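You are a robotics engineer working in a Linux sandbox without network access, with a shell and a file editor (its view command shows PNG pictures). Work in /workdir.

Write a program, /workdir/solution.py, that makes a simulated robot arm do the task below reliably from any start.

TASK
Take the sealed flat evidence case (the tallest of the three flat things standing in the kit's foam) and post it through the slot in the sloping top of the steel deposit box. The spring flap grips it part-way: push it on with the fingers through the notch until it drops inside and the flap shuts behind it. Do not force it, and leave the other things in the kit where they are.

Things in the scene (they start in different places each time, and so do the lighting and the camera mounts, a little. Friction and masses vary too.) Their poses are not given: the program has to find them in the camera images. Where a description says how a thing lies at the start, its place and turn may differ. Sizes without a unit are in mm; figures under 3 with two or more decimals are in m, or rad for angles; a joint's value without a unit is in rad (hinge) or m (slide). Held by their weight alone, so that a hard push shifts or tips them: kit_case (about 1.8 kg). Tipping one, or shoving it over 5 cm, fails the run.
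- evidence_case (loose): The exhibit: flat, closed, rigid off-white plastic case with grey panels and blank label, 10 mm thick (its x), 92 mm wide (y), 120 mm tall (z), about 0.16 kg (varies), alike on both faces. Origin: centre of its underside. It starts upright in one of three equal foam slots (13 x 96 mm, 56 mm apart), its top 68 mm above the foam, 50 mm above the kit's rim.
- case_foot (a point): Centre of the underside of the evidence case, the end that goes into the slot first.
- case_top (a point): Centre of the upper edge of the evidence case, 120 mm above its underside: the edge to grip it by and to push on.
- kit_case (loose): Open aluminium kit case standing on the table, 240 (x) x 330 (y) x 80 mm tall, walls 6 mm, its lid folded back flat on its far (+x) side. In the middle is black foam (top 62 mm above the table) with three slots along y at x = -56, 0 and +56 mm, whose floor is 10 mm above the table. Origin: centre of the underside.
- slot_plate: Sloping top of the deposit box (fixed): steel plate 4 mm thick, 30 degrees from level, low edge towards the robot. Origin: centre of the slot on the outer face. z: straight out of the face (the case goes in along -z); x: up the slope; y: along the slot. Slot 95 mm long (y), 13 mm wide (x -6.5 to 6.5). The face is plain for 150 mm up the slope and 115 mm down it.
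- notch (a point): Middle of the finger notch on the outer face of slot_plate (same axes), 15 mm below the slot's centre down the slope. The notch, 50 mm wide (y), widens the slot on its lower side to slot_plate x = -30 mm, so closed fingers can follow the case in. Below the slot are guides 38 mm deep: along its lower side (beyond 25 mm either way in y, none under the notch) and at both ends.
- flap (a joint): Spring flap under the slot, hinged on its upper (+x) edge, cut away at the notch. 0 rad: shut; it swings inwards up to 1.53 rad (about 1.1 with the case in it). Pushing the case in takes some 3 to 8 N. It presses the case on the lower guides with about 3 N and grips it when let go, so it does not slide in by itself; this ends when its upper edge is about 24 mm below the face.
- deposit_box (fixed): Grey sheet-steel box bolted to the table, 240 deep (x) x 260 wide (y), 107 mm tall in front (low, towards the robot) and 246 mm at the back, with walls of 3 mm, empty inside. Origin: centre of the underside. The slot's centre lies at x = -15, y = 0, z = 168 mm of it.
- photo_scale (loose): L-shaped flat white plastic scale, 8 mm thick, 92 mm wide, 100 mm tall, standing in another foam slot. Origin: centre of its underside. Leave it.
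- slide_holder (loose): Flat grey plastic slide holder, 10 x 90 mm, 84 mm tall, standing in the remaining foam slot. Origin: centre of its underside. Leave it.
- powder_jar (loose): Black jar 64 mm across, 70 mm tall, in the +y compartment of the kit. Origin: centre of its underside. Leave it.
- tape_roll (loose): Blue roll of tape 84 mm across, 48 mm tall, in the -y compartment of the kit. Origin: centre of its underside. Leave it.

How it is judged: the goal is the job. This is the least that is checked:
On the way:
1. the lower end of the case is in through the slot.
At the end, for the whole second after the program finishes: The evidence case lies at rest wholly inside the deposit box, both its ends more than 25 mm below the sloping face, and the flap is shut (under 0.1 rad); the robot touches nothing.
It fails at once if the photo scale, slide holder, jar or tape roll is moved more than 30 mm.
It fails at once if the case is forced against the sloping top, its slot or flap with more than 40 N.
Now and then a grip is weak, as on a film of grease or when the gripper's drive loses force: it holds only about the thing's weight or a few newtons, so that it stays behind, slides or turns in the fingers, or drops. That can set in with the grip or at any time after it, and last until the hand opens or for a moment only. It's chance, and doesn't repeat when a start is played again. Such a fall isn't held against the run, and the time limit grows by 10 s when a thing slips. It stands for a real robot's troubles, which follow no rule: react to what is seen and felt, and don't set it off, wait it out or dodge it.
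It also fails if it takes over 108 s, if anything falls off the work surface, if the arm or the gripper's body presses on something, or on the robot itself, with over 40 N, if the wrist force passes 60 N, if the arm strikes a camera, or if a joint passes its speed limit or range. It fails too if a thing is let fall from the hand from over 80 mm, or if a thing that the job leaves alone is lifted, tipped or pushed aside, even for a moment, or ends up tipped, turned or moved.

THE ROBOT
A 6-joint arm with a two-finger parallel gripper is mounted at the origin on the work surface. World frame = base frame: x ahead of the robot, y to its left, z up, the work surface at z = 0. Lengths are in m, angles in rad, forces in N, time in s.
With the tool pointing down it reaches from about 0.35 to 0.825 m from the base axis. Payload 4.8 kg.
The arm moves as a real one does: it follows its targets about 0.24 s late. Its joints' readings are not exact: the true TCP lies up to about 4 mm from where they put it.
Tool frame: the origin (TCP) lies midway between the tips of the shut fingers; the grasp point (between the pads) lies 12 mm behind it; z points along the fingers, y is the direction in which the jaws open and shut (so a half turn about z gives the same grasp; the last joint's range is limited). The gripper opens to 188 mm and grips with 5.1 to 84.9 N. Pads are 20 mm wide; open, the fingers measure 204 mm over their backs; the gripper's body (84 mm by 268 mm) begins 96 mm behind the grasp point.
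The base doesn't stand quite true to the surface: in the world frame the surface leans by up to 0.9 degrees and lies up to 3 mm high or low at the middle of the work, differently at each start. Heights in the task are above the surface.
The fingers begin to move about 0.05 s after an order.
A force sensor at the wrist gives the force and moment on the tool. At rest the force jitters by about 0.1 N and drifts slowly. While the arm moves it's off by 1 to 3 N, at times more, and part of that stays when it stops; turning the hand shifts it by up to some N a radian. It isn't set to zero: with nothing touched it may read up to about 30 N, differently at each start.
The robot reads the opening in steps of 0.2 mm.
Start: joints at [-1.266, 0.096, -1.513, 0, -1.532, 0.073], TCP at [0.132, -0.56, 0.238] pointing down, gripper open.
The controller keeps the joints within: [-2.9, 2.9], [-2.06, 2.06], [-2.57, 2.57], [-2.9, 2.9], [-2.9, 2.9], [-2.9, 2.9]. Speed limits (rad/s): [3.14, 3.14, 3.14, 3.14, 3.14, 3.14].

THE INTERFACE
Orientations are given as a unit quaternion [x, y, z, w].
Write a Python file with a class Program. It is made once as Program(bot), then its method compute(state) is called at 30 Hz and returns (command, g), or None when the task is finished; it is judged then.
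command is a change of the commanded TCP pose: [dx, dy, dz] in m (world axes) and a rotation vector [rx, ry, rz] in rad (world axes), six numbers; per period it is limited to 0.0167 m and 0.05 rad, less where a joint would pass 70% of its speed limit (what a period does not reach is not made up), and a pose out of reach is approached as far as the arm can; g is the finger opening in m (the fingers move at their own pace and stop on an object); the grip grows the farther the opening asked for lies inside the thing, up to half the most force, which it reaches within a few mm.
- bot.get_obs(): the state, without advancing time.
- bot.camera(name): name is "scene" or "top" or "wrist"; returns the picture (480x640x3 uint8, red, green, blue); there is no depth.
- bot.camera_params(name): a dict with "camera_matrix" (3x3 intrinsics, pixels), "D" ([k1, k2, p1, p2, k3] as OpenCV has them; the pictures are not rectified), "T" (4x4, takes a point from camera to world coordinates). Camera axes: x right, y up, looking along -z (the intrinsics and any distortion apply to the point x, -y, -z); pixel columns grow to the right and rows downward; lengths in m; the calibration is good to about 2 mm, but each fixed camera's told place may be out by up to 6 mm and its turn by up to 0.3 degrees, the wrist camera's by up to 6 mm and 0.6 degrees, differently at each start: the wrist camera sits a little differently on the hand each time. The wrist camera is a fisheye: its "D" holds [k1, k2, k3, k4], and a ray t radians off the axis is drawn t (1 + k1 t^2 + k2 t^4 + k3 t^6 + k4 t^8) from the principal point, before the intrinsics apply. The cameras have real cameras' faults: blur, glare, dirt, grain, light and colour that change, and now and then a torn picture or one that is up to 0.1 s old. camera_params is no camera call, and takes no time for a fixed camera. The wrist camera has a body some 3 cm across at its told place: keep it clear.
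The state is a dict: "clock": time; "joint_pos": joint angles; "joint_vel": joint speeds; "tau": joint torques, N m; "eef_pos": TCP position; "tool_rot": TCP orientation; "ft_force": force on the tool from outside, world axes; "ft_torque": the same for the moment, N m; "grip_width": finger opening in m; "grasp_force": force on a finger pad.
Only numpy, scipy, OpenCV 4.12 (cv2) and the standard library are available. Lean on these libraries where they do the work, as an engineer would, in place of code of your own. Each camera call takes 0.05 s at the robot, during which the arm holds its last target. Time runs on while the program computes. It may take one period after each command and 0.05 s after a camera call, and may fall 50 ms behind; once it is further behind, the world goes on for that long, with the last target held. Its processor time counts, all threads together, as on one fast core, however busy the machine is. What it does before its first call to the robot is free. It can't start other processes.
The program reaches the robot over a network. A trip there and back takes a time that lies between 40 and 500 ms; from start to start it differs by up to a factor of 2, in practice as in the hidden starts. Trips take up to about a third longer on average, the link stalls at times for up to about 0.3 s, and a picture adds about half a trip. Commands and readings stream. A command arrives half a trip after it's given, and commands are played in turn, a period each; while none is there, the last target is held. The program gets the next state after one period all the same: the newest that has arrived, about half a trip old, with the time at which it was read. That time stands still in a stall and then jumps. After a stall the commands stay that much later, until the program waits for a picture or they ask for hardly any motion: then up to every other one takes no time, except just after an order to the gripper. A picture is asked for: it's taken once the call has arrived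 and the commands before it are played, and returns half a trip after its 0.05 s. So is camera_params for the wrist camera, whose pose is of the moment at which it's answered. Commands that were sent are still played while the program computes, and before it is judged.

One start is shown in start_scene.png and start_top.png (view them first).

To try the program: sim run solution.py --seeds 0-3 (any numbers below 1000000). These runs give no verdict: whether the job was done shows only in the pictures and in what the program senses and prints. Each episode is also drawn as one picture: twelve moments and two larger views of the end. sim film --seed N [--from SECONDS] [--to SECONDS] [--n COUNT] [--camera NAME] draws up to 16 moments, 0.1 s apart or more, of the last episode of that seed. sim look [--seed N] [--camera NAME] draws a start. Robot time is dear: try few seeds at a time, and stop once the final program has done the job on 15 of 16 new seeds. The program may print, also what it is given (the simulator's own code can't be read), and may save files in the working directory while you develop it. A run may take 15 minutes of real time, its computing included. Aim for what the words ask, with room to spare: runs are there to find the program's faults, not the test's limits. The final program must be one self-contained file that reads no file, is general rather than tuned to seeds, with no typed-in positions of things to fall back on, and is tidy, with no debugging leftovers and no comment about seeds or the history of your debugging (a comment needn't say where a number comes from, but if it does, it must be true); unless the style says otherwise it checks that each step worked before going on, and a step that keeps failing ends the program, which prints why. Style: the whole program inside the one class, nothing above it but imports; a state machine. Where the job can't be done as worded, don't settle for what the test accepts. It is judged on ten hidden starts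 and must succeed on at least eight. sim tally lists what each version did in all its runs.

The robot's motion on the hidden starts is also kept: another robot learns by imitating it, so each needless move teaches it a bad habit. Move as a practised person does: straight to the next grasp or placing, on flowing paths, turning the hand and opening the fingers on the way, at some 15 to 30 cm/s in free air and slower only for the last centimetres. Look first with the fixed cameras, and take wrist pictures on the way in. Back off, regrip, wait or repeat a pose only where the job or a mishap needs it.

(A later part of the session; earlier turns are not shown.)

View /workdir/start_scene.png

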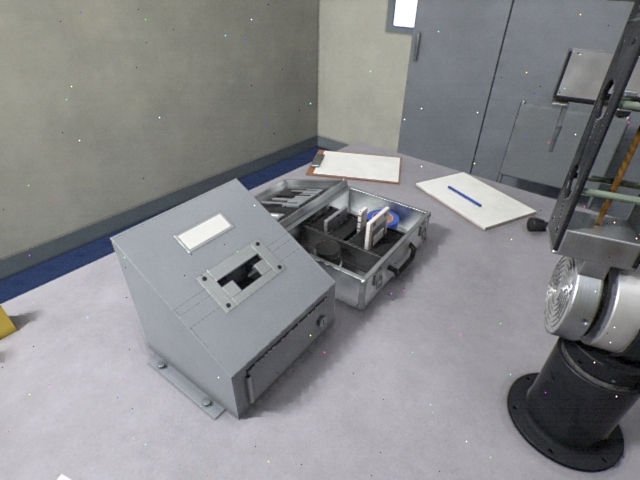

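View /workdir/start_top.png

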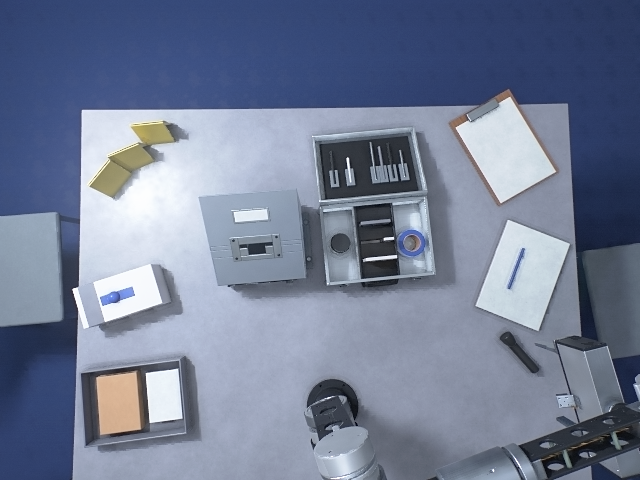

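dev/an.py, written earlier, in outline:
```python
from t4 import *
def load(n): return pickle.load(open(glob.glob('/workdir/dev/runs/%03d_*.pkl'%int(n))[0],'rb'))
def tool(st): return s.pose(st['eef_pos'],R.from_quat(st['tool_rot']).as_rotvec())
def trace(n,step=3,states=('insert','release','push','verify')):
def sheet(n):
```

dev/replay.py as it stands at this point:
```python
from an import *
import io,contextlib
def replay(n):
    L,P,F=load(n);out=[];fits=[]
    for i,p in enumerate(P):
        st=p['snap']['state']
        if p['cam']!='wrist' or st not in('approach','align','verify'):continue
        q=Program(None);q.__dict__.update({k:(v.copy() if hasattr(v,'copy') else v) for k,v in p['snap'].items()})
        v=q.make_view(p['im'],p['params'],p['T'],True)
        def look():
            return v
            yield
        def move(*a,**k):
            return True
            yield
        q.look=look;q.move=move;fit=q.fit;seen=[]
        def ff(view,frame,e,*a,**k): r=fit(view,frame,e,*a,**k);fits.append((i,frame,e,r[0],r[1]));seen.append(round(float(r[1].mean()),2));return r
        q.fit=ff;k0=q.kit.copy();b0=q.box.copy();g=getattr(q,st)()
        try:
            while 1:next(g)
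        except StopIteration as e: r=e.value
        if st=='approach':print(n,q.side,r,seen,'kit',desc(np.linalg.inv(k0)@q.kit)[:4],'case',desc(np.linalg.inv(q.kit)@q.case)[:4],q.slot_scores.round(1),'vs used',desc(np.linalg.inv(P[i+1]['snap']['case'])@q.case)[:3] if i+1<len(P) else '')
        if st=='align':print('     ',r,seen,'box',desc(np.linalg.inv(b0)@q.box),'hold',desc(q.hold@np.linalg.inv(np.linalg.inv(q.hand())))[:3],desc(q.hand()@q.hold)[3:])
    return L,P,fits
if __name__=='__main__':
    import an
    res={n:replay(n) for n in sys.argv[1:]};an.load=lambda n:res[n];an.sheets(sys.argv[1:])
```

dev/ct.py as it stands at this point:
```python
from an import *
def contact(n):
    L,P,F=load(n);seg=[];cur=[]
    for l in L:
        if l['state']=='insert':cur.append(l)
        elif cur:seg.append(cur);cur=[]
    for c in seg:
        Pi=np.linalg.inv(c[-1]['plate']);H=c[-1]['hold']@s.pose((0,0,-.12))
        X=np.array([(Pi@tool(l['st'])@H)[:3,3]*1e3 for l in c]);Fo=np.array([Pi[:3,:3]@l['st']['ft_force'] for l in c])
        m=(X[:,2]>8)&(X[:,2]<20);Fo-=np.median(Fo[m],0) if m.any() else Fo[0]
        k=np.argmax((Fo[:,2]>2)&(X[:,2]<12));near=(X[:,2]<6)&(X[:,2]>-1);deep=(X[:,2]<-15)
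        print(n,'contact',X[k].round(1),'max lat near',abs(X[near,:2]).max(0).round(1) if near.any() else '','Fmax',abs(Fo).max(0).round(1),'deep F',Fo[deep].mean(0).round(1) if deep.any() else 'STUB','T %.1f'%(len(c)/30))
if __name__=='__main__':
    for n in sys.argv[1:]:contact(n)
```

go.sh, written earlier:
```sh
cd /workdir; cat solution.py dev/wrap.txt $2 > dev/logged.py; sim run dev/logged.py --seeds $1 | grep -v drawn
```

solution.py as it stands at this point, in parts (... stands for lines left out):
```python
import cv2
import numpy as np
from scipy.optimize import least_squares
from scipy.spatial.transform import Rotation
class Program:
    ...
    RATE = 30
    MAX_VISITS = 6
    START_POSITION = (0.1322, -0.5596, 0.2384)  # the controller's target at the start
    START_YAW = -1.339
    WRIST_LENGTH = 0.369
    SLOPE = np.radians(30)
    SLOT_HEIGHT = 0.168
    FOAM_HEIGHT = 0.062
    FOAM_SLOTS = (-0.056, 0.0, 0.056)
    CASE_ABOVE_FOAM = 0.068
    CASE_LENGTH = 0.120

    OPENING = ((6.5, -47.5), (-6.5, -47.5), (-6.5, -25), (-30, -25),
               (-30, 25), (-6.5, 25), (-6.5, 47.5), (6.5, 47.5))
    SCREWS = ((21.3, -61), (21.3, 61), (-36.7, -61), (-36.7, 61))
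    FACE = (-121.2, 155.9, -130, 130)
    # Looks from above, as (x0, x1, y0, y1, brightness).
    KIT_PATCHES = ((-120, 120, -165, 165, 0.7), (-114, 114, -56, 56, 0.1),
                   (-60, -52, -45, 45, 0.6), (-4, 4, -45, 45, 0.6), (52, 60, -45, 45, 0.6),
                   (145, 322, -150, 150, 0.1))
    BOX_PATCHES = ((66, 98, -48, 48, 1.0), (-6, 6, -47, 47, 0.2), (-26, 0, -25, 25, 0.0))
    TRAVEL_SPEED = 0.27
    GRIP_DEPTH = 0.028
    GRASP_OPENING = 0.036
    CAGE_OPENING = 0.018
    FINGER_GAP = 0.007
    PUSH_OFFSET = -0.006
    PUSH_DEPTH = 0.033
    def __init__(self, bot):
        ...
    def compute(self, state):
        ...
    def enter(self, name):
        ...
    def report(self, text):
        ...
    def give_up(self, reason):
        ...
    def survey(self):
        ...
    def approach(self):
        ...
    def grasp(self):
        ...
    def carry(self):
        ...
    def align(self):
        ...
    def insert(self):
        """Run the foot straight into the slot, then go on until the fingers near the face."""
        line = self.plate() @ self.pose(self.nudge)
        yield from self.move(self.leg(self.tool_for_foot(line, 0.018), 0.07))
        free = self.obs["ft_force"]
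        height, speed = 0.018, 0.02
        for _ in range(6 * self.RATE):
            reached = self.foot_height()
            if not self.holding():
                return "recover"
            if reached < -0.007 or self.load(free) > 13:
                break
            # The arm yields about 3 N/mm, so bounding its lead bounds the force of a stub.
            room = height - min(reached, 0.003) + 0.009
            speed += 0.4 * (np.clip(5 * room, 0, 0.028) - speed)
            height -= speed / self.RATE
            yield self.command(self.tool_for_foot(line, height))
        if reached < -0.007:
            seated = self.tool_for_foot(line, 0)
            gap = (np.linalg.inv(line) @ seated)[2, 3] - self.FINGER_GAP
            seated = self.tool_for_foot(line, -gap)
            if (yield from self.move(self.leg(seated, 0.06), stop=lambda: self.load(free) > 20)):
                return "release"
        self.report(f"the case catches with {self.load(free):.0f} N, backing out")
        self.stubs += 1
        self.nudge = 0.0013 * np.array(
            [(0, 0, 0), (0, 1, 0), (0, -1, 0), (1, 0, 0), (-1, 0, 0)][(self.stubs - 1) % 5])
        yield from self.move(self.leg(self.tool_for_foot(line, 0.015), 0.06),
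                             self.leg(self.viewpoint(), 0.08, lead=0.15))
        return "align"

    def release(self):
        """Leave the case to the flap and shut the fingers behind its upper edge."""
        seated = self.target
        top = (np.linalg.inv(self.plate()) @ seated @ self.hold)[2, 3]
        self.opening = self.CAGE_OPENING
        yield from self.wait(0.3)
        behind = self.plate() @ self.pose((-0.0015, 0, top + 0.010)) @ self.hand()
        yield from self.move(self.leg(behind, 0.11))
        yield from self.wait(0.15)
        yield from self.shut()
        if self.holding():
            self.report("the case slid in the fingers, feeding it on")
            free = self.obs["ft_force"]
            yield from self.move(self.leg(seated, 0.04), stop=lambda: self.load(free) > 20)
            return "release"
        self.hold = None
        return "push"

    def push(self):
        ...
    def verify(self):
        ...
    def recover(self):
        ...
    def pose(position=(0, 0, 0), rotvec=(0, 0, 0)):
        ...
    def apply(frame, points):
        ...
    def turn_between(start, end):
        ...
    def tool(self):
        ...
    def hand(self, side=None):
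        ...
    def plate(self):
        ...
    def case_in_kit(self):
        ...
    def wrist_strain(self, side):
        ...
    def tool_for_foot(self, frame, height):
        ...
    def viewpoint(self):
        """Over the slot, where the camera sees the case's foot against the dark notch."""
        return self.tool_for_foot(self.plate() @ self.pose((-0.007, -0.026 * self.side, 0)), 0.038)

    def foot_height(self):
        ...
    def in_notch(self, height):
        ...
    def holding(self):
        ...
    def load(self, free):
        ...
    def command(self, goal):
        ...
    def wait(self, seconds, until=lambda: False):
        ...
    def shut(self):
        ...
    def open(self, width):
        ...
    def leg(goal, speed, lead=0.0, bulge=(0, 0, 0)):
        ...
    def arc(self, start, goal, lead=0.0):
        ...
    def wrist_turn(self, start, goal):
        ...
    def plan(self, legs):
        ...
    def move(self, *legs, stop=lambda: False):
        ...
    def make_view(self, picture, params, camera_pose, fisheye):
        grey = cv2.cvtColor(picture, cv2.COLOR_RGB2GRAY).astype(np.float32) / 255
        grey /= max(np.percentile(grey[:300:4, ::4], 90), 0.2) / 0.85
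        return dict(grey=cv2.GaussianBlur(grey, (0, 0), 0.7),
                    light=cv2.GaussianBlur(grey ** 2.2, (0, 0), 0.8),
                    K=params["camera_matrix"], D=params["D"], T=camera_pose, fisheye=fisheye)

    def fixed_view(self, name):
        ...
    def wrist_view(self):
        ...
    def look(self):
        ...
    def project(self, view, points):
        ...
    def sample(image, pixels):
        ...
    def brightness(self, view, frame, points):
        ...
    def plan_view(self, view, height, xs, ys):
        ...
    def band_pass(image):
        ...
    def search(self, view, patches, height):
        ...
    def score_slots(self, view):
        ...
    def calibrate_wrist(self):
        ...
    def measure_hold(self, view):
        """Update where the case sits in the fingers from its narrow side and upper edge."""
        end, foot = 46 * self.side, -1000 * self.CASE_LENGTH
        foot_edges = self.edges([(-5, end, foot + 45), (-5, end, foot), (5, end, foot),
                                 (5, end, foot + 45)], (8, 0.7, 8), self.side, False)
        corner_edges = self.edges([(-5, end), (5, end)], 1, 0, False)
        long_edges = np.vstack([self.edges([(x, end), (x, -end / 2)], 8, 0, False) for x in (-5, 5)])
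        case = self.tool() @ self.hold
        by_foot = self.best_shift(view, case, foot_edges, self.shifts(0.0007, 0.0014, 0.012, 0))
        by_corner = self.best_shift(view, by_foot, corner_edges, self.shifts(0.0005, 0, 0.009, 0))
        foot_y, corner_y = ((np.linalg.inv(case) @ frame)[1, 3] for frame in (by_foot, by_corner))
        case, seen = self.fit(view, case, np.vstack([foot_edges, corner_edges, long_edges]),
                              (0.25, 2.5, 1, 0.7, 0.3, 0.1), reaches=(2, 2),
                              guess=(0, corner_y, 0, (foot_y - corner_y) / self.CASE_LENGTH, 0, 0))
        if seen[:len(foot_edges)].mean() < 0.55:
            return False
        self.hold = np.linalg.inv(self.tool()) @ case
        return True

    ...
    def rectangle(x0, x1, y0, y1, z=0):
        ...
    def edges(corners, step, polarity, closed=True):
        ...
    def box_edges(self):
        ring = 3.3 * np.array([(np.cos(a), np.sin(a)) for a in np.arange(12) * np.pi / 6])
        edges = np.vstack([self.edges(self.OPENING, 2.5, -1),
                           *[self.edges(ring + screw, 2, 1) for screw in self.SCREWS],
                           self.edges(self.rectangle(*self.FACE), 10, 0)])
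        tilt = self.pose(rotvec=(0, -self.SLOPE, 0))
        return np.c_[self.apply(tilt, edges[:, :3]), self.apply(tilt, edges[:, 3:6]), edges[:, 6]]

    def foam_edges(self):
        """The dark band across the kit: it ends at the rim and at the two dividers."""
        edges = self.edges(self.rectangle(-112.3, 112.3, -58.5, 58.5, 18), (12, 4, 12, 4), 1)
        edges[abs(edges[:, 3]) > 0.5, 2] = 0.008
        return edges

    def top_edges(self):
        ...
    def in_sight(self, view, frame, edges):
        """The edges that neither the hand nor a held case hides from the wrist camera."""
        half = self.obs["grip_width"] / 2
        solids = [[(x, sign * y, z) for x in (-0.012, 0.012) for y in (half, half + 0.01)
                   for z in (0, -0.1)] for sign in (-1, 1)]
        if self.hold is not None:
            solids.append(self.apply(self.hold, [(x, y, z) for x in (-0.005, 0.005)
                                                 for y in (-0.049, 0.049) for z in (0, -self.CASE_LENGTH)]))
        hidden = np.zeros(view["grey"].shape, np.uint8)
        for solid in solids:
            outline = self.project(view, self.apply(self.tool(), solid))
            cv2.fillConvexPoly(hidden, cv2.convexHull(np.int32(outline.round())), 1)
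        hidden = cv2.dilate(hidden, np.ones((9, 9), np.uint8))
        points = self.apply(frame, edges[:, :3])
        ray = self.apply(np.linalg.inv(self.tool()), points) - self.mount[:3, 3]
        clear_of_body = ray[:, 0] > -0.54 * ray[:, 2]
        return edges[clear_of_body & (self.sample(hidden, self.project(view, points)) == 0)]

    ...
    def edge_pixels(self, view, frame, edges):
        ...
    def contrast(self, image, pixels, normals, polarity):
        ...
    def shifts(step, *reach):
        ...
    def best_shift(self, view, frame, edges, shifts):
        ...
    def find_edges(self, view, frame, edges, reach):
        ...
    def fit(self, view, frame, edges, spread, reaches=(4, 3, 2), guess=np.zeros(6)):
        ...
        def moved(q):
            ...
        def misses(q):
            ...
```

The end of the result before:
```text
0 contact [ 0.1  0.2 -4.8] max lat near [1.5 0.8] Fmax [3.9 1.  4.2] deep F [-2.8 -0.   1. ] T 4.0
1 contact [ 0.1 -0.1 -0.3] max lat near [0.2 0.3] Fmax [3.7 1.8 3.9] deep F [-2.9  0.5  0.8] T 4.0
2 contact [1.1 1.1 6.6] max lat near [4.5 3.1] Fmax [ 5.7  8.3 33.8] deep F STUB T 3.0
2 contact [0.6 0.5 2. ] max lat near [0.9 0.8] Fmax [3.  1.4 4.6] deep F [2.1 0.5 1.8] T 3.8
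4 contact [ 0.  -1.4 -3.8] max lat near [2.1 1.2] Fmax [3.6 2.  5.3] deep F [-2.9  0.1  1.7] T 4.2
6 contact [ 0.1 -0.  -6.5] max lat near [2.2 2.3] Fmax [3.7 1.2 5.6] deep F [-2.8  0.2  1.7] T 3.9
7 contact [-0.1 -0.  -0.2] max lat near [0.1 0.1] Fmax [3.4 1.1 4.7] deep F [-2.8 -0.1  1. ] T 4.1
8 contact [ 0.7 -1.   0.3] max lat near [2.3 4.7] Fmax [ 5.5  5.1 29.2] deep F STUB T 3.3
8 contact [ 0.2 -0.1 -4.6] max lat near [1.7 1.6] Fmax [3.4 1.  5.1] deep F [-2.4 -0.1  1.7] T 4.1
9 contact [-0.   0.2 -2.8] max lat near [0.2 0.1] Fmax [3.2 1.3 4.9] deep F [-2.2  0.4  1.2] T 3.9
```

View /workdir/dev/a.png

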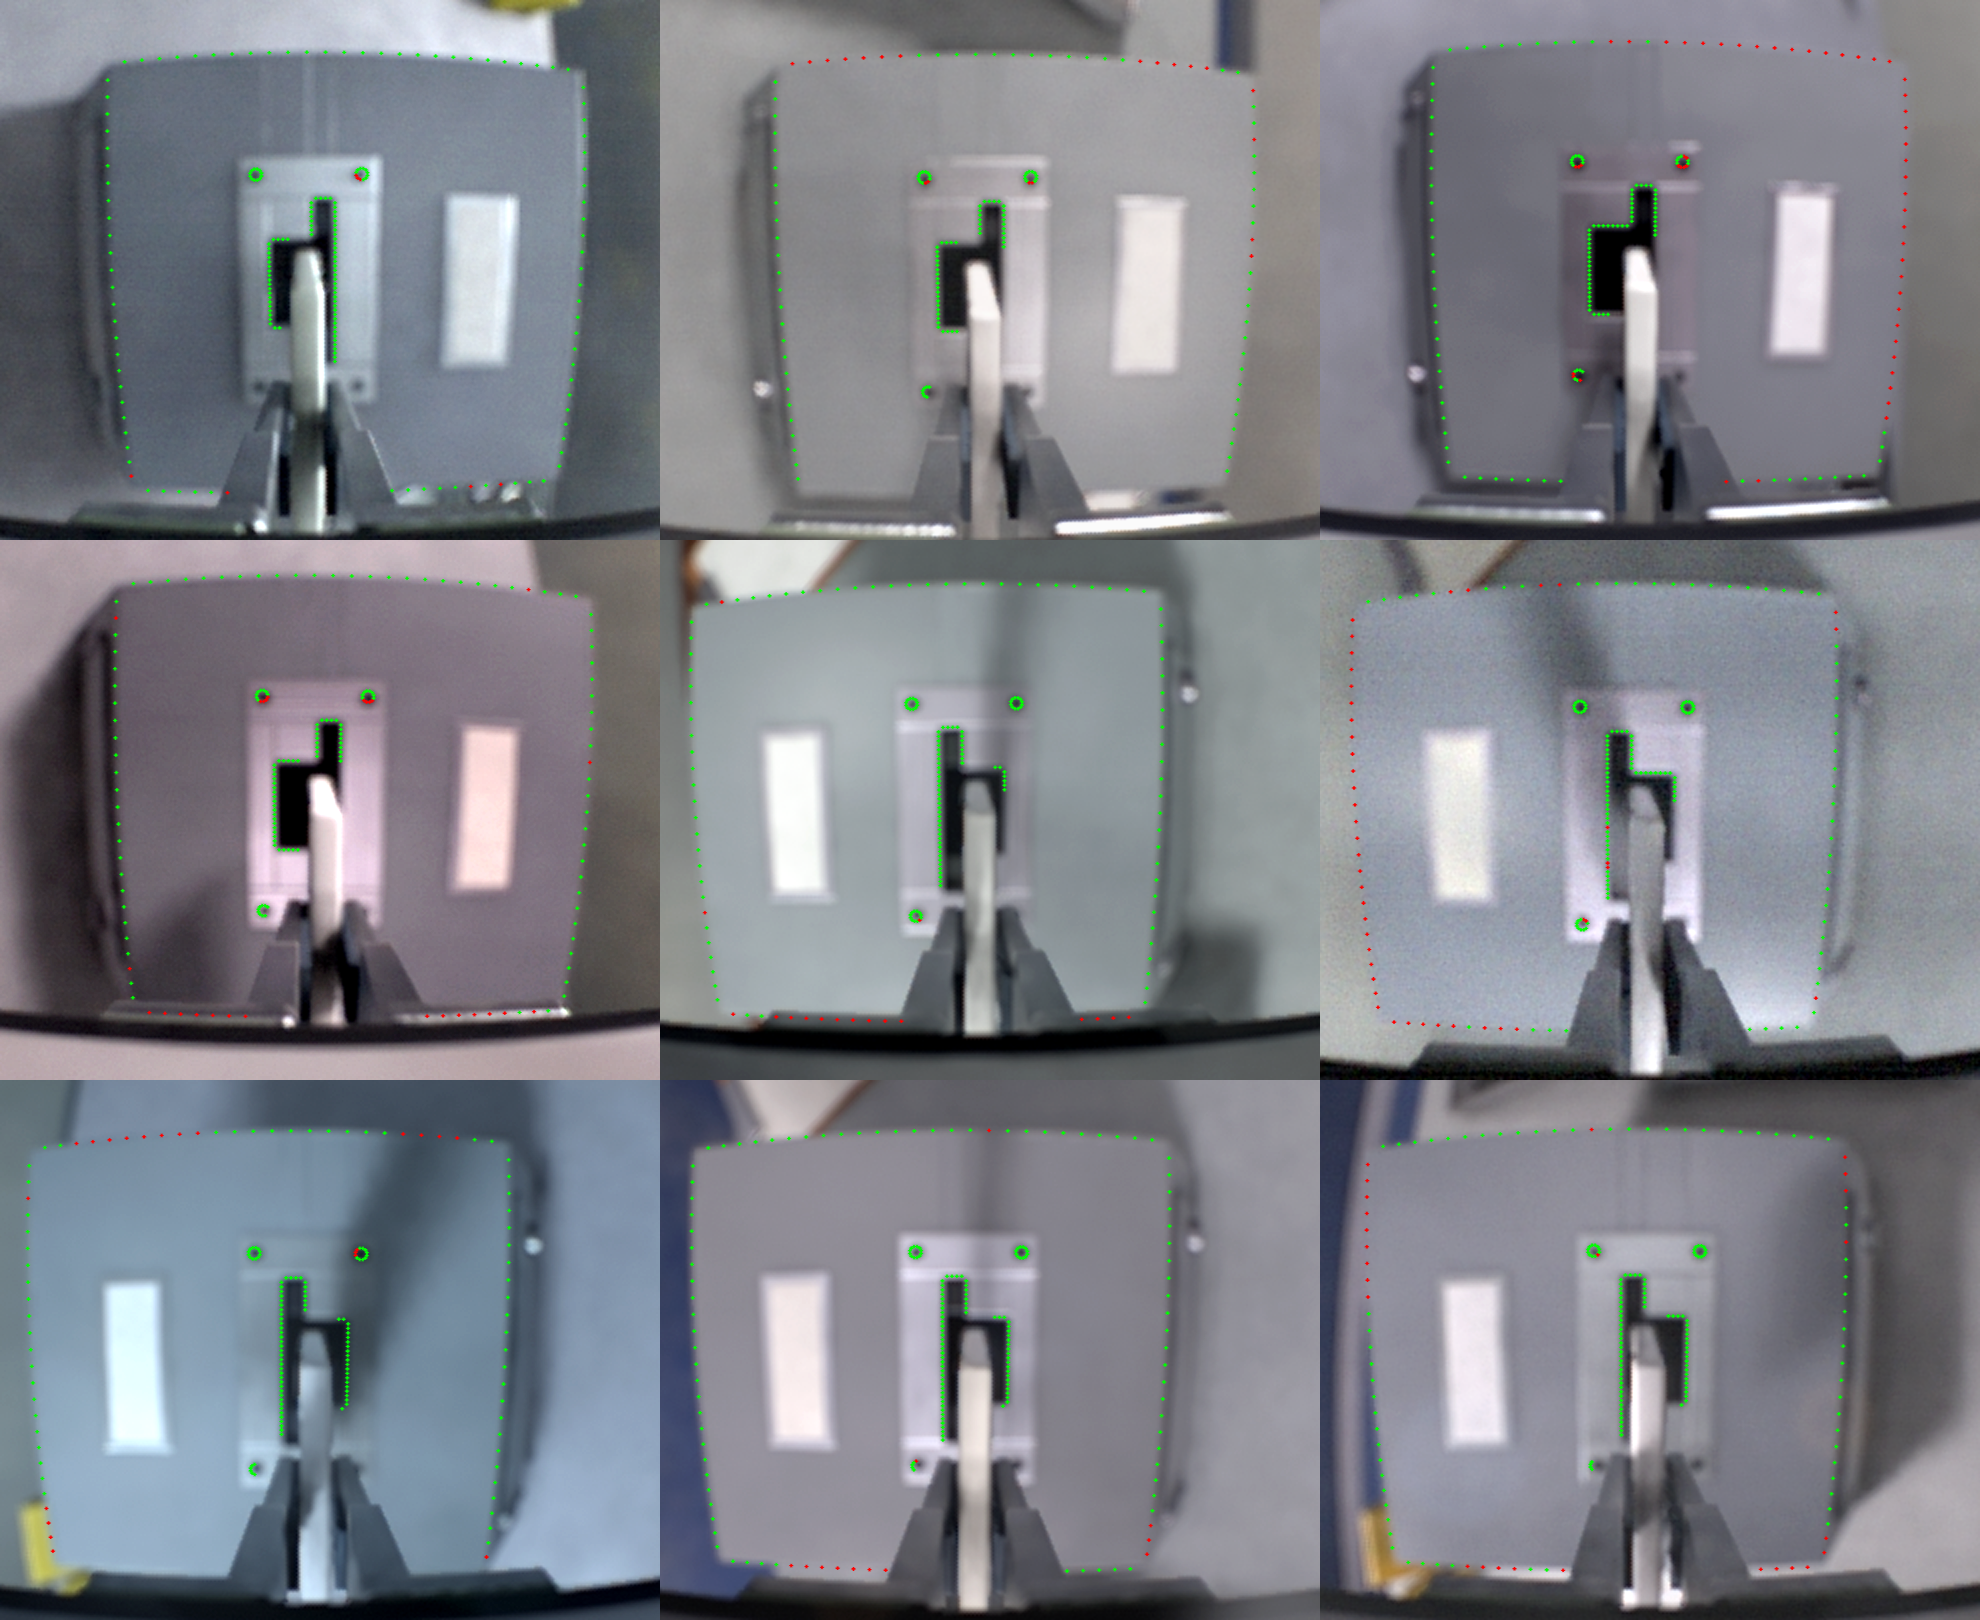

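```bash
cd /workdir/dev; cat > res.py <<'E'
from an import *
import replay,io,contextlib
for n in sys.argv[1:]:
    with contextlib.redirect_stdout(io.StringIO()): L,P,F=replay.replay(n)
    j,f0,e,f1,seen=[f for f in F if P[f[0]]['snap']['state']=='align'][0];p=P[j];side=p['snap']['side']
    v=s.make_view(p['im'],p['params'],p['T'],True)
    found,nr,w=s.find_edges(v,f1,e,3);px,_=s.edge_pixels(v,f1,e);r=((found-px)*nr).sum(1)
    X=s.apply(s.pose(rotvec=(0,s.SLOPE,0)),e[:,:3])*1e3;T=s.apply(s.pose(rotvec=(0,s.SLOPE,0)),e[:,3:6])
    N=np.c_[T[:,1],-T[:,0]]
    def g(m): m=m&(w>.3);return '%5.1f'%np.median(r[m]) if m.sum()>2 else '   - '
    out=['face lo/hi/near/far',g(X[:,0]<-120),g(X[:,0]>155),g(X[:,1]*side>129),g(X[:,1]*side<-129)]
    op=e[:,6]==-1
    out+=['| open up/low/notch/end/nend/nfar',g(op&(X[:,0]>6.4)),g(op&(abs(X[:,0]+6.5)<.1)),g(op&(X[:,0]<-29.9)),g(op&(abs(X[:,1])>47.4)),g(op&(abs(X[:,1]*side-25)<.01)),g(op&(abs(X[:,1]*side+25)<.01)),'| scr']
    for sc in sorted(s.SCREWS,key=lambda c:(-c[1]*side,c[0]))[:3]:
        m=(np.hypot(*(X[:,:2]-sc).T)<4)&(w>.2)
        if m.sum()>8: a=np.linalg.lstsq(np.c_[N[m],np.ones(m.sum())],r[m],rcond=None)[0];out.append('(%4.1f %4.1f %4.1f)'%(a[0],a[1]*side,a[2]))
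    print(n,'%2d'%side,*out)
E
python3 res.py 0 1 2 3 4 5 6 7 8 9
```

```text
0  1 face lo/hi/near/far   0.2  -0.2   0.1  -0.0 | open up/low/notch/end/nend/nfar  -0.1   0.0  -0.3  -1.0  -0.7  -0.1 | scr (-0.1 -0.7  0.3) (-0.6 -0.8  0.8)
1  1 face lo/hi/near/far  -0.1  -0.1   0.2    -  | open up/low/notch/end/nend/nfar  -0.2  -0.2  -0.2   0.4  -0.0   0.5 | scr ( 0.6 -1.2  0.4) (-0.1 -0.6  0.8)
2  1 face lo/hi/near/far  -0.2  -0.8   0.1   0.3 | open up/low/notch/end/nend/nfar  -0.8  -0.5  -0.3  -0.0  -0.2   0.4 | scr ( 0.3 -1.1  0.7) ( 0.3 -0.2  1.3) (-0.5 -0.6  0.8)
3  1 face lo/hi/near/far  -0.2   0.2   0.1   3.0 | open up/low/notch/end/nend/nfar  -1.1  -0.4  -0.5  -0.5  -0.3  -1.2 | scr ( 0.9 -1.3  0.6) (-0.0 -1.4  0.7) ( 1.1  0.1  0.2)
4 -1 face lo/hi/near/far  -0.4  -0.1   0.4   0.4 | open up/low/notch/end/nend/nfar  -0.2  -0.0  -0.2   0.8   0.4    -  | scr ( 0.1 -0.1  0.5) (-0.6  0.0  0.2)
5 -1 face lo/hi/near/far  -0.0  -0.3   0.3  -3.1 | open up/low/notch/end/nend/nfar  -0.3  -0.4  -1.1   0.9  -0.0    -  | scr ( 0.1 -0.5  0.6) (-0.6 -0.4  0.3)
6 -1 face lo/hi/near/far   0.0    -    0.0  -0.3 | open up/low/notch/end/nend/nfar  -0.4  -0.3  -0.4   0.1  -0.0    -  | scr ( 0.2 -0.5  0.4) (-0.5 -0.2  0.4)
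7 -1 face lo/hi/near/far  -0.1  -0.0   0.1    -  | open up/low/notch/end/nend/nfar  -0.3  -0.4  -0.6   0.2  -0.4    -  | scr ( 0.9 -0.0  1.0) (-0.6 -0.3  0.3)
8 -1 face lo/hi/near/far  -0.2  -0.1   0.2   0.2 | open up/low/notch/end/nend/nfar  -0.3  -0.3  -0.5   0.8   0.3    -  | scr ( 0.4 -0.1  0.3) (-0.6 -0.2  0.2)
9 -1 face lo/hi/near/far   0.2  -0.2   0.1   1.1 | open up/low/notch/end/nend/nfar  -0.2  -0.4  -0.1  -0.4  -0.4    -  | scr ( 0.1 -0.4  0.2) (-0.8 -0.8  0.3)
```

```bash
cd /workdir; python3 - <<'E'
s=open('solution.py').read()
s=s.replace("SCREWS = ((21.3, -61), (21.3, 61), (-36.7, -61), (-36.7, 61))","SCREWS = ((20.9, -60.5), (20.9, 60.5), (-36.5, -60.5), (-36.5, 60.5))")
s=s.replace("ring = 3.3 *","ring = 3.8 *").replace("grey ** 2.2","grey ** 2").replace("-112.3, 112.3","-112.8, 112.8")
s=s.replace("0)), 0.038)","0)), 0.047)")
a=s.index("        line = self.plate() @ self.pose(self.nudge)");b=s.index("        self.report(f\"the case catches")
s=s[:a]+'''        line = self.plate() @ self.pose(self.nudge)
        free = self.obs["ft_force"]
        if (yield from self.run_in(line, free)):
            fingertips = (np.linalg.inv(line) @ self.tool_for_foot(line, 0))[2, 3]
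            seated = self.tool_for_foot(line, self.FINGER_GAP - fingertips)
            if (yield from self.move(self.leg(seated, 0.065), stop=lambda: self.load(free) > 18)):
                return "release"
        if not self.holding():
            return "recover"
'''+s[b:]
s=s.replace('''    def release(self):''','''    def run_in(self, line, free):
        """Bring the foot onto the slot's axis and along it. True once it is in the slot.

        A joint that reverses lags for most of a second, so the sideways part ends early.
        The arm yields about 3 N/mm, so bounding the target's lead bounds the force of a stub."""
        height = (np.linalg.inv(line) @ self.target @ self.hold)[2, 3] - self.CASE_LENGTH
        sideways = self.plan([self.leg(self.tool_for_foot(line, height), 0.09)])
        travel = speed = 0.0
        for tick in range(8 * self.RATE):
            reached = self.foot_height()
            if reached < -0.006:
                return True
            if self.load(free) > 12 or not self.holding():
                break
            room = height - travel - min(reached, 0.007) + 0.007
            speed += 0.35 * (np.clip(6 * room, 0, 0.028) - speed)
            travel += speed / self.RATE
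            yield self.command(self.pose(-travel * line[:3, 2]) @ sideways[min(tick, len(sideways) - 1)])
        return False

    def release(self):''')
s=s.replace('''        by_corner = self.best_shift(view, by_foot, corner_edges, self.shifts(0.0005, 0, 0.009, 0))
        foot_y, corner_y = ((np.linalg.inv(case) @ frame)[1, 3] for frame in (by_foot, by_corner))
''','''        foot_y = (np.linalg.inv(case) @ by_foot)[1, 3]
        # The upper corner lies between where a shift and where a turn of the case would put it.
        by_corner = self.best_shift(view, case @ self.pose((0, foot_y / 2, 0)), corner_edges,
                                    self.shifts(0.0005, 0, abs(foot_y) / 2 + 0.0025, 0))
        corner_y = (np.linalg.inv(case) @ by_corner)[1, 3]
''')
s=s.replace("if seen[:len(foot_edges)].mean() < 0.55:","if seen[:len(foot_edges)][foot_edges[:, 2] == foot / 1000].mean() < 0.6:")
open('solution.py','w').write(s)
E
cd dev; python3 replay.py 0 1 2 3 4 5 6 7 8 9 | grep -v done;  python3 - <<'E' >/dev/null
import an,replay
from an import *
o=[]
for n in range(10):
    r=replay.replay(n);an.load=lambda n:r
    o+=sheet(n)[1:2];an.load=load
save('a',np.vstack([np.hstack([cv2.resize(x[60:330,100:320],None,fx=2,fy=2) for x in o[i:i+5]]) for i in range(0,len(o),5)]))
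E
```

View /workdir/dev/a.png

```text
0 1 grasp [0.96, 1.0] kit [  5.68 -10.3   -0.95  -0.31] case [-55.31  -1.84  68.     0.47] [3.3 0.6 1.1] vs used [ 0.   -0.03 -1.41]
      insert [0.97, 0.72] box [ 1.25 -2.38  1.7   0.26  0.46  0.26] hold [ -1.45   0.02 -27.97] [-0.    0.06  0.18]
1 1 grasp [0.97, 1.0] kit [-4.92  0.07  4.75  0.39] case [ 0.22 -0.55 68.   -0.06] [1.7 2.8 0.9] vs used [ 0.02 -5.74 -1.8 ]
      insert [0.9, 0.78] box [ 0.17 -3.07  2.45  0.24 -0.23  0.25] hold [ -8.29   0.12 -28.31] [0.01 0.08 0.99]
2 1 grasp [0.97, 1.0] kit [ 2.19  2.65 -0.65  0.24] case [-57.43   1.85  68.     0.06] [3.2 1.2 0.5] vs used [-0.07 -0.98 -1.8 ]
      insert [0.75, 0.81] box [-0.7   1.46 -2.68 -0.57 -0.4   0.15] hold [ -3.55   0.18 -28.02] [-0.    0.05  0.3 ]
      insert [0.75, 0.78] box [-0.56 -1.17  0.88 -0.06 -0.1   0.38] hold [ -4.19   0.21 -28.16] [0.   0.04 2.55]
3 1 grasp [0.98, 1.0] kit [ 3.61  0.96 -1.87  0.19] case [56.76  0.22 68.   -0.04] [0.5 1.7 3.4] vs used [ 0.4  -0.97 -1.83]
      insert [0.9, 0.92] box [-3.02  0.41  2.86  0.2  -0.09  0.75] hold [ -3.53   0.   -28.08] [ 0.   -0.02  0.98]
      insert [0.86, 0.83] box [-1.42 -0.99  3.27 -0.43 -0.32 -0.06] hold [ -3.52  -0.09 -28.03] [0.01 0.01 0.98]
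      insert [0.95, 0.86] box [ 0.61 -0.17 -1.21  0.3   0.14  0.35] hold [ -3.51  -0.05 -28.04] [ 0.01 -0.01  0.96]
      insert [0.94, 0.86] box [ 0.45 -0.11 -0.32  0.26  0.17  0.42] hold [ -3.53  -0.07 -28.03] [0.01 0.   0.97]
      insert [0.92, 0.83] box [ 0.34 -0.06 -0.03  0.17  0.24  0.23] hold [ -3.48  -0.1  -28.02] [0.01 0.01 0.95]
      insert [0.9, 0.83] box [ 0.17 -0.21  0.23  0.17  0.24  0.13] hold [ -3.46  -0.1  -28.01] [0.01 0.   0.93]
4 -1 grasp [0.97, 1.0] kit [-5.61  0.5   1.05  0.07] case [-0.2   0.91 68.   -0.06] [1.3 3.4 1.9] vs used [-0.07  0.94 -1.64]
      insert [0.99, 0.81] box [-1.15 -0.69 -0.67  0.    0.06  0.42] hold [ -1.21  -0.11 -27.81] [-0.   -0.    0.31]
5 -1 grasp [0.97, 1.0] kit [4.94 3.53 1.9  0.42] case [ 0.35  1.3  68.   -0.07] [1.8 3.3 0.7] vs used [ 0.02  0.82 -1.9 ]
      insert [0.91, 0.81] box [ 3.92 -0.32  4.81  0.01  0.29 -0.07] hold [ -1.14   0.   -27.93] [-0.    0.01 -0.3 ]
      insert [0.9, 0.81] box [-0.23  0.11 -0.16  0.04  0.06 -0.25] hold [ -1.1   -0.   -27.93] [-0.    0.   -0.28]
      insert [0.91, 0.81] box [ 0.12 -0.51 -0.66 -0.23  0.03 -0.38] hold [ -1.07  -0.   -27.93] [-0.   -0.   -0.25]
      insert [0.9, 0.78] box [ 0.2  -0.18  0.04  0.06 -0.04 -0.01] hold [ -1.05  -0.   -27.92] [-0.   -0.   -0.23]
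      insert [0.9, 0.78] box [-0.33 -0.12 -0.15  0.12 -0.13  0.  ] hold [ -1.05  -0.   -27.92] [-0.   -0.   -0.24]
      insert [0.91, 0.78] box [ 0.   -0.28  0.6   0.05 -0.11  0.03] hold [ -1.07  -0.   -27.92] [-0.   -0.   -0.25]
6 -1 grasp [0.93, 1.0] kit [ 3.58  5.62  0.48 -0.44] case [ 0.63  2.16 68.    0.3 ] [1.  2.9 1.8] vs used [-0.    0.98 -1.63]
      insert [0.77, 0.92] box [ 0.98  0.6   3.52 -0.47  0.17 -0.11] hold [ -0.47   0.   -27.93] [ 0.01 -0.04  0.05]
7 -1 grasp [0.97, 1.0] kit [ 3.49  1.78 -0.06 -0.14] case [-57.06  -0.2   68.    -0.11] [3.3 1.4 0.7] vs used [ 0.31  1.   -1.86]
      insert [0.89, 0.81] box [ 1.21  3.16  4.72 -0.44 -0.43  0.35] hold [ -2.22  -0.06 -27.89] [-0.    0.05  0.4 ]
8 -1 grasp [0.97, 1.0] kit [-1.36  4.81 -1.    0.16] case [ 0.46  1.3  68.   -0.07] [1.  3.6 2. ] vs used [ 0.    0.83 -1.8 ]
      insert [0.94, 0.83] box [ 2.16  1.97  2.19  0.07  0.22 -0.09] hold [ -1.41   0.01 -27.85] [-0.   -0.02 -0.13]
      insert [0.93, 0.81] box [-1.18 -0.02 -0.06 -0.03  0.11  0.02] hold [ -1.39   0.07 -27.67] [-0.01 -0.05 -0.14]
9 -1 grasp [0.97, 1.0] kit [-4.9  -2.2   0.19 -0.16] case [ 1.17  0.94 68.    0.22] [1.  3.2 2.3] vs used [-0.1   0.95 -1.76]
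      insert [0.86, 0.78] box [-3.22  3.34 -0.37  0.16  0.75  0.14] hold [ -2.71  -0.1  -28.06] [ 0.01 -0.06 -0.49]
```

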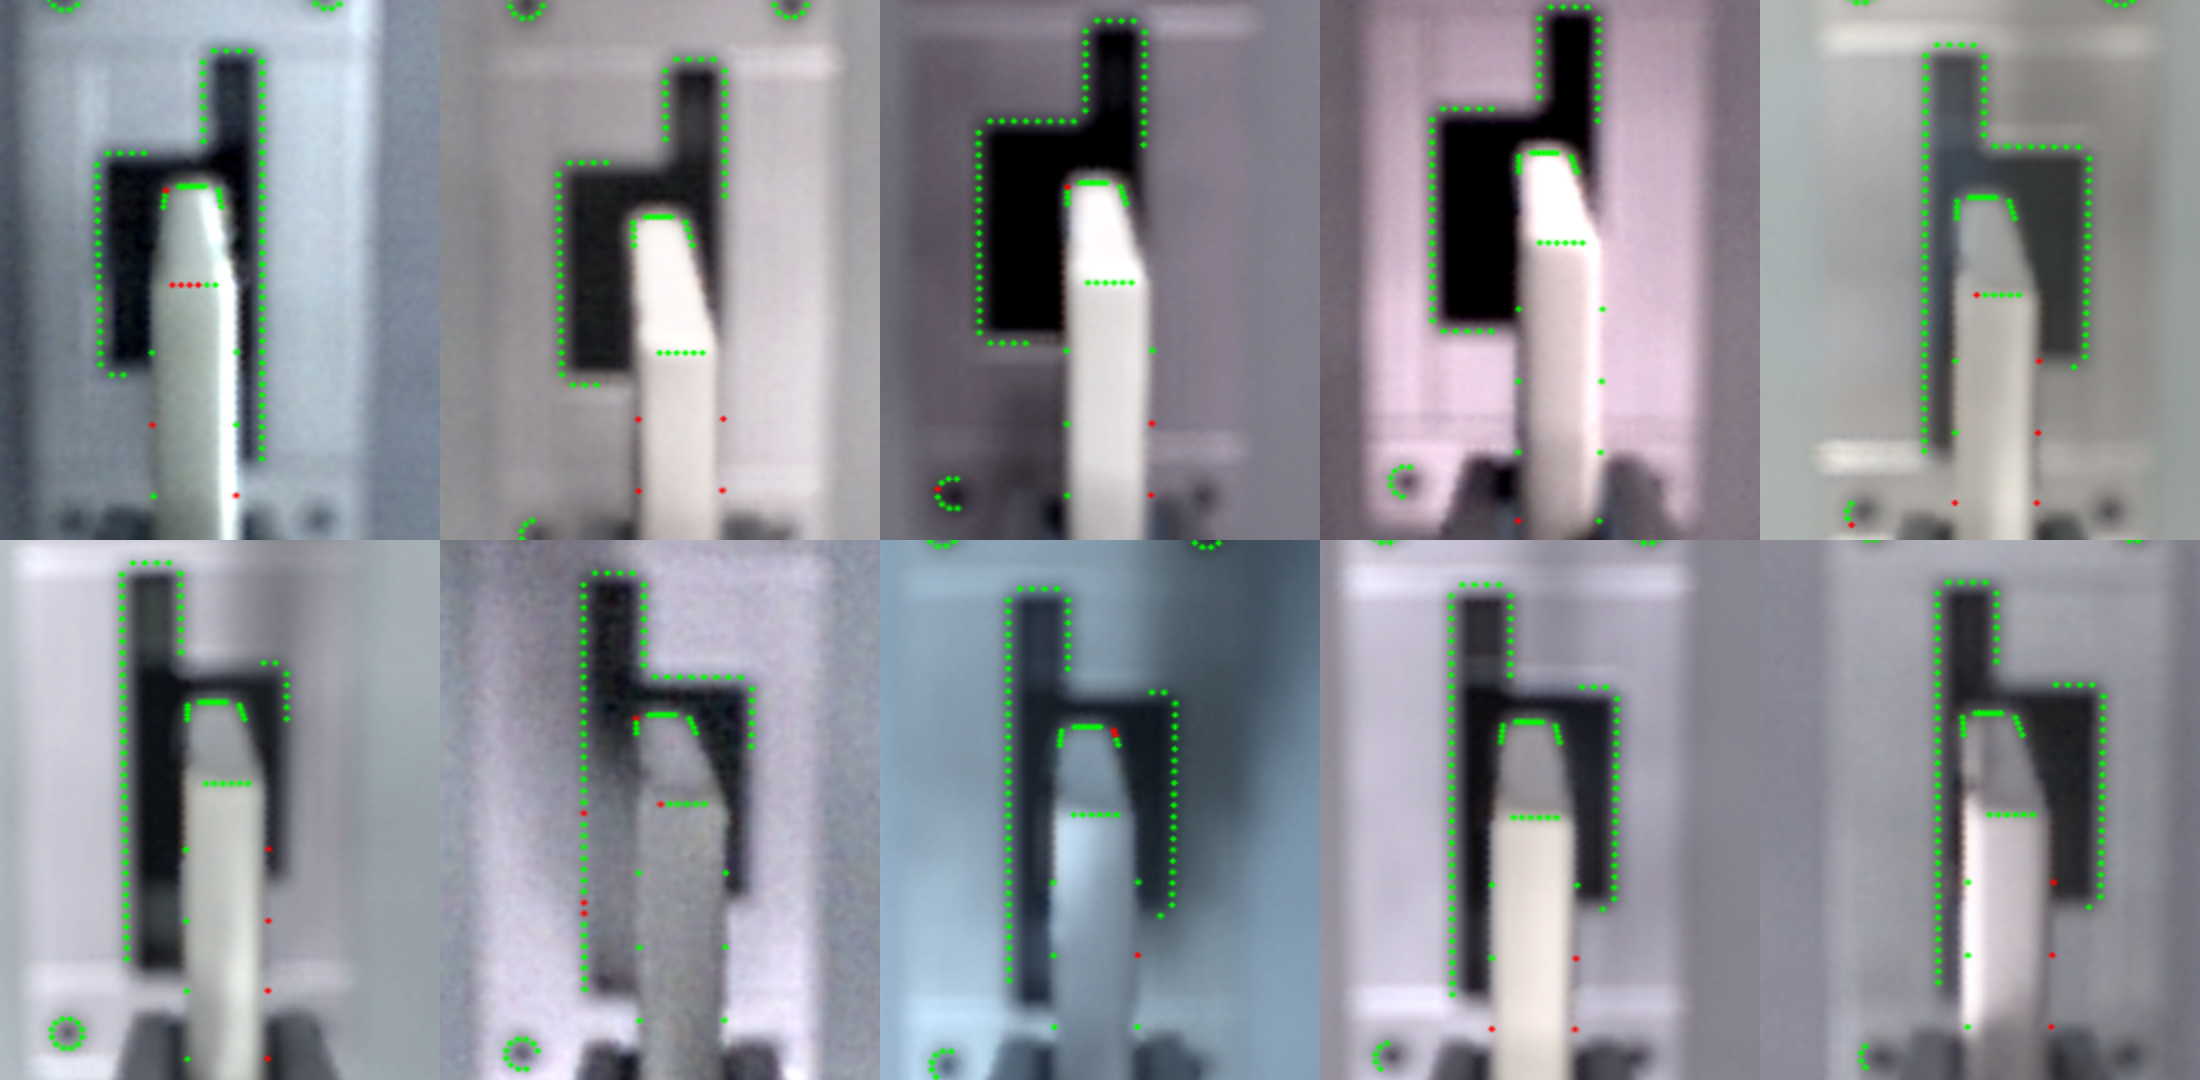

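```bash
cd /workdir; sed -i 's/for y in (half, half + 0.01)/for y in (half, half + 0.008)/; s/np.ones((9, 9), np.uint8)/np.ones((7, 7), np.uint8)/' solution.py; cd dev; echo "Program.PUSH_DEPTH=0.017" > short.txt; sh go.sh 4-4 dev/short.txt; sh go.sh 3-3; sh go.sh 8-8;  sh go.sh 10-13; python3 ct.py 10 11 12 13 14 15 16; python3 - <<'E'
from an import *
o=[sheet(n)[-1] for n in (10,11,12,13,14,15,16,0,1,4,6,7)]
save('a',np.vstack([np.hstack(o[i:i+6]) for i in range(0,len(o),6)]))
E
```

View /workdir/dev/a.png

```text
seed 4: ran (24.67 s, 0.2 s of it while the program computed)
  peaks (forces smoothed over 0.04 s; joint_speed as a share of its limit): {'wrist_N': 4.24, 'joint_speed': 0.25}
  printed:
    LOG 010_16469
     23.1 s, verify: done
1 run
seed 3: ran (22.36 s, 0.08 s of it while the program computed)
  peaks (forces smoothed over 0.04 s; joint_speed as a share of its limit): {'wrist_N': 7.6, 'joint_speed': 0.4}
  printed:
    LOG 011_17200
     20.9 s, verify: done
1 run
seed 8: ran (24.86 s, 0.23 s of it while the program computed)
  peaks (forces smoothed over 0.04 s; joint_speed as a share of its limit): {'wrist_N': 6.93, 'joint_speed': 0.28}
  printed:
    LOG 012_17931
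     23.4 s, verify: done
1 run
seed 10: ran (23.1 s, 0.2 s of it while the program computed)
  peaks (forces smoothed over 0.04 s; joint_speed as a share of its limit): {'wrist_N': 5.7, 'joint_speed': 0.35}
  printed:
    LOG 013_18715
     21.7 s, verify: done
seed 11: ran (25.35 s, 0.18 s of it while the program computed)
  peaks (forces smoothed over 0.04 s; joint_speed as a share of its limit): {'wrist_N': 8.13, 'joint_speed': 0.34}
  printed:
    LOG 014_18717
     23.9 s, verify: done
seed 12: ran (11.88 s, 0.16 s of it while the program computed)
  peaks (forces smoothed over 0.04 s; joint_speed as a share of its limit): {'wrist_N': 3.37, 'joint_speed': 0.28}
  printed:
    LOG 016_18716
      7.9 s, recover: the case has left the fingers
seed 13: ran (21.77 s, 0.13 s of it while the program computed)
  peaks (forces smoothed over 0.04 s; joint_speed as a share of its limit): {'wrist_N': 5.96, 'joint_speed': 0.33}
  printed:
    LOG 015_18719
     20.4 s, verify: done
4 run
10 contact [ 0.1  0.1 -4.9] max lat near [0.3 0.1] Fmax [3.5 2.5 4.4] deep F [-2.8  0.3  1.4] T 4.8
11 contact [0.  0.1 0.6] max lat near [0.2 0.2] Fmax [3.7 1.  5. ] deep F [-3.2 -0.3  1.1] T 4.5
12 contact [ 0.1 -0.1 -6. ] max lat near [0.2 0.3] Fmax [3.1 1.2 5.3] deep F [-2.3  0.1  2.1] T 4.7
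13 contact [ 0.1  0.1 -4.7] max lat near [0.2 0.2] Fmax [3.7 1.3 4.4] deep F [-2.9 -0.3  1.4] T 4.5
14 contact [ 0.  -0.1 -5.4] max lat near [0.1 0.1] Fmax [3.4 1.9 4.7] deep F [-2.2 -0.4  1.4] T 4.8
15 contact [ 0.  -0.1 -5.4] max lat near [0.1 0.1] Fmax [3.3 1.2 5.2] deep F [-2.1 -0.   1.6] T 4.4
```

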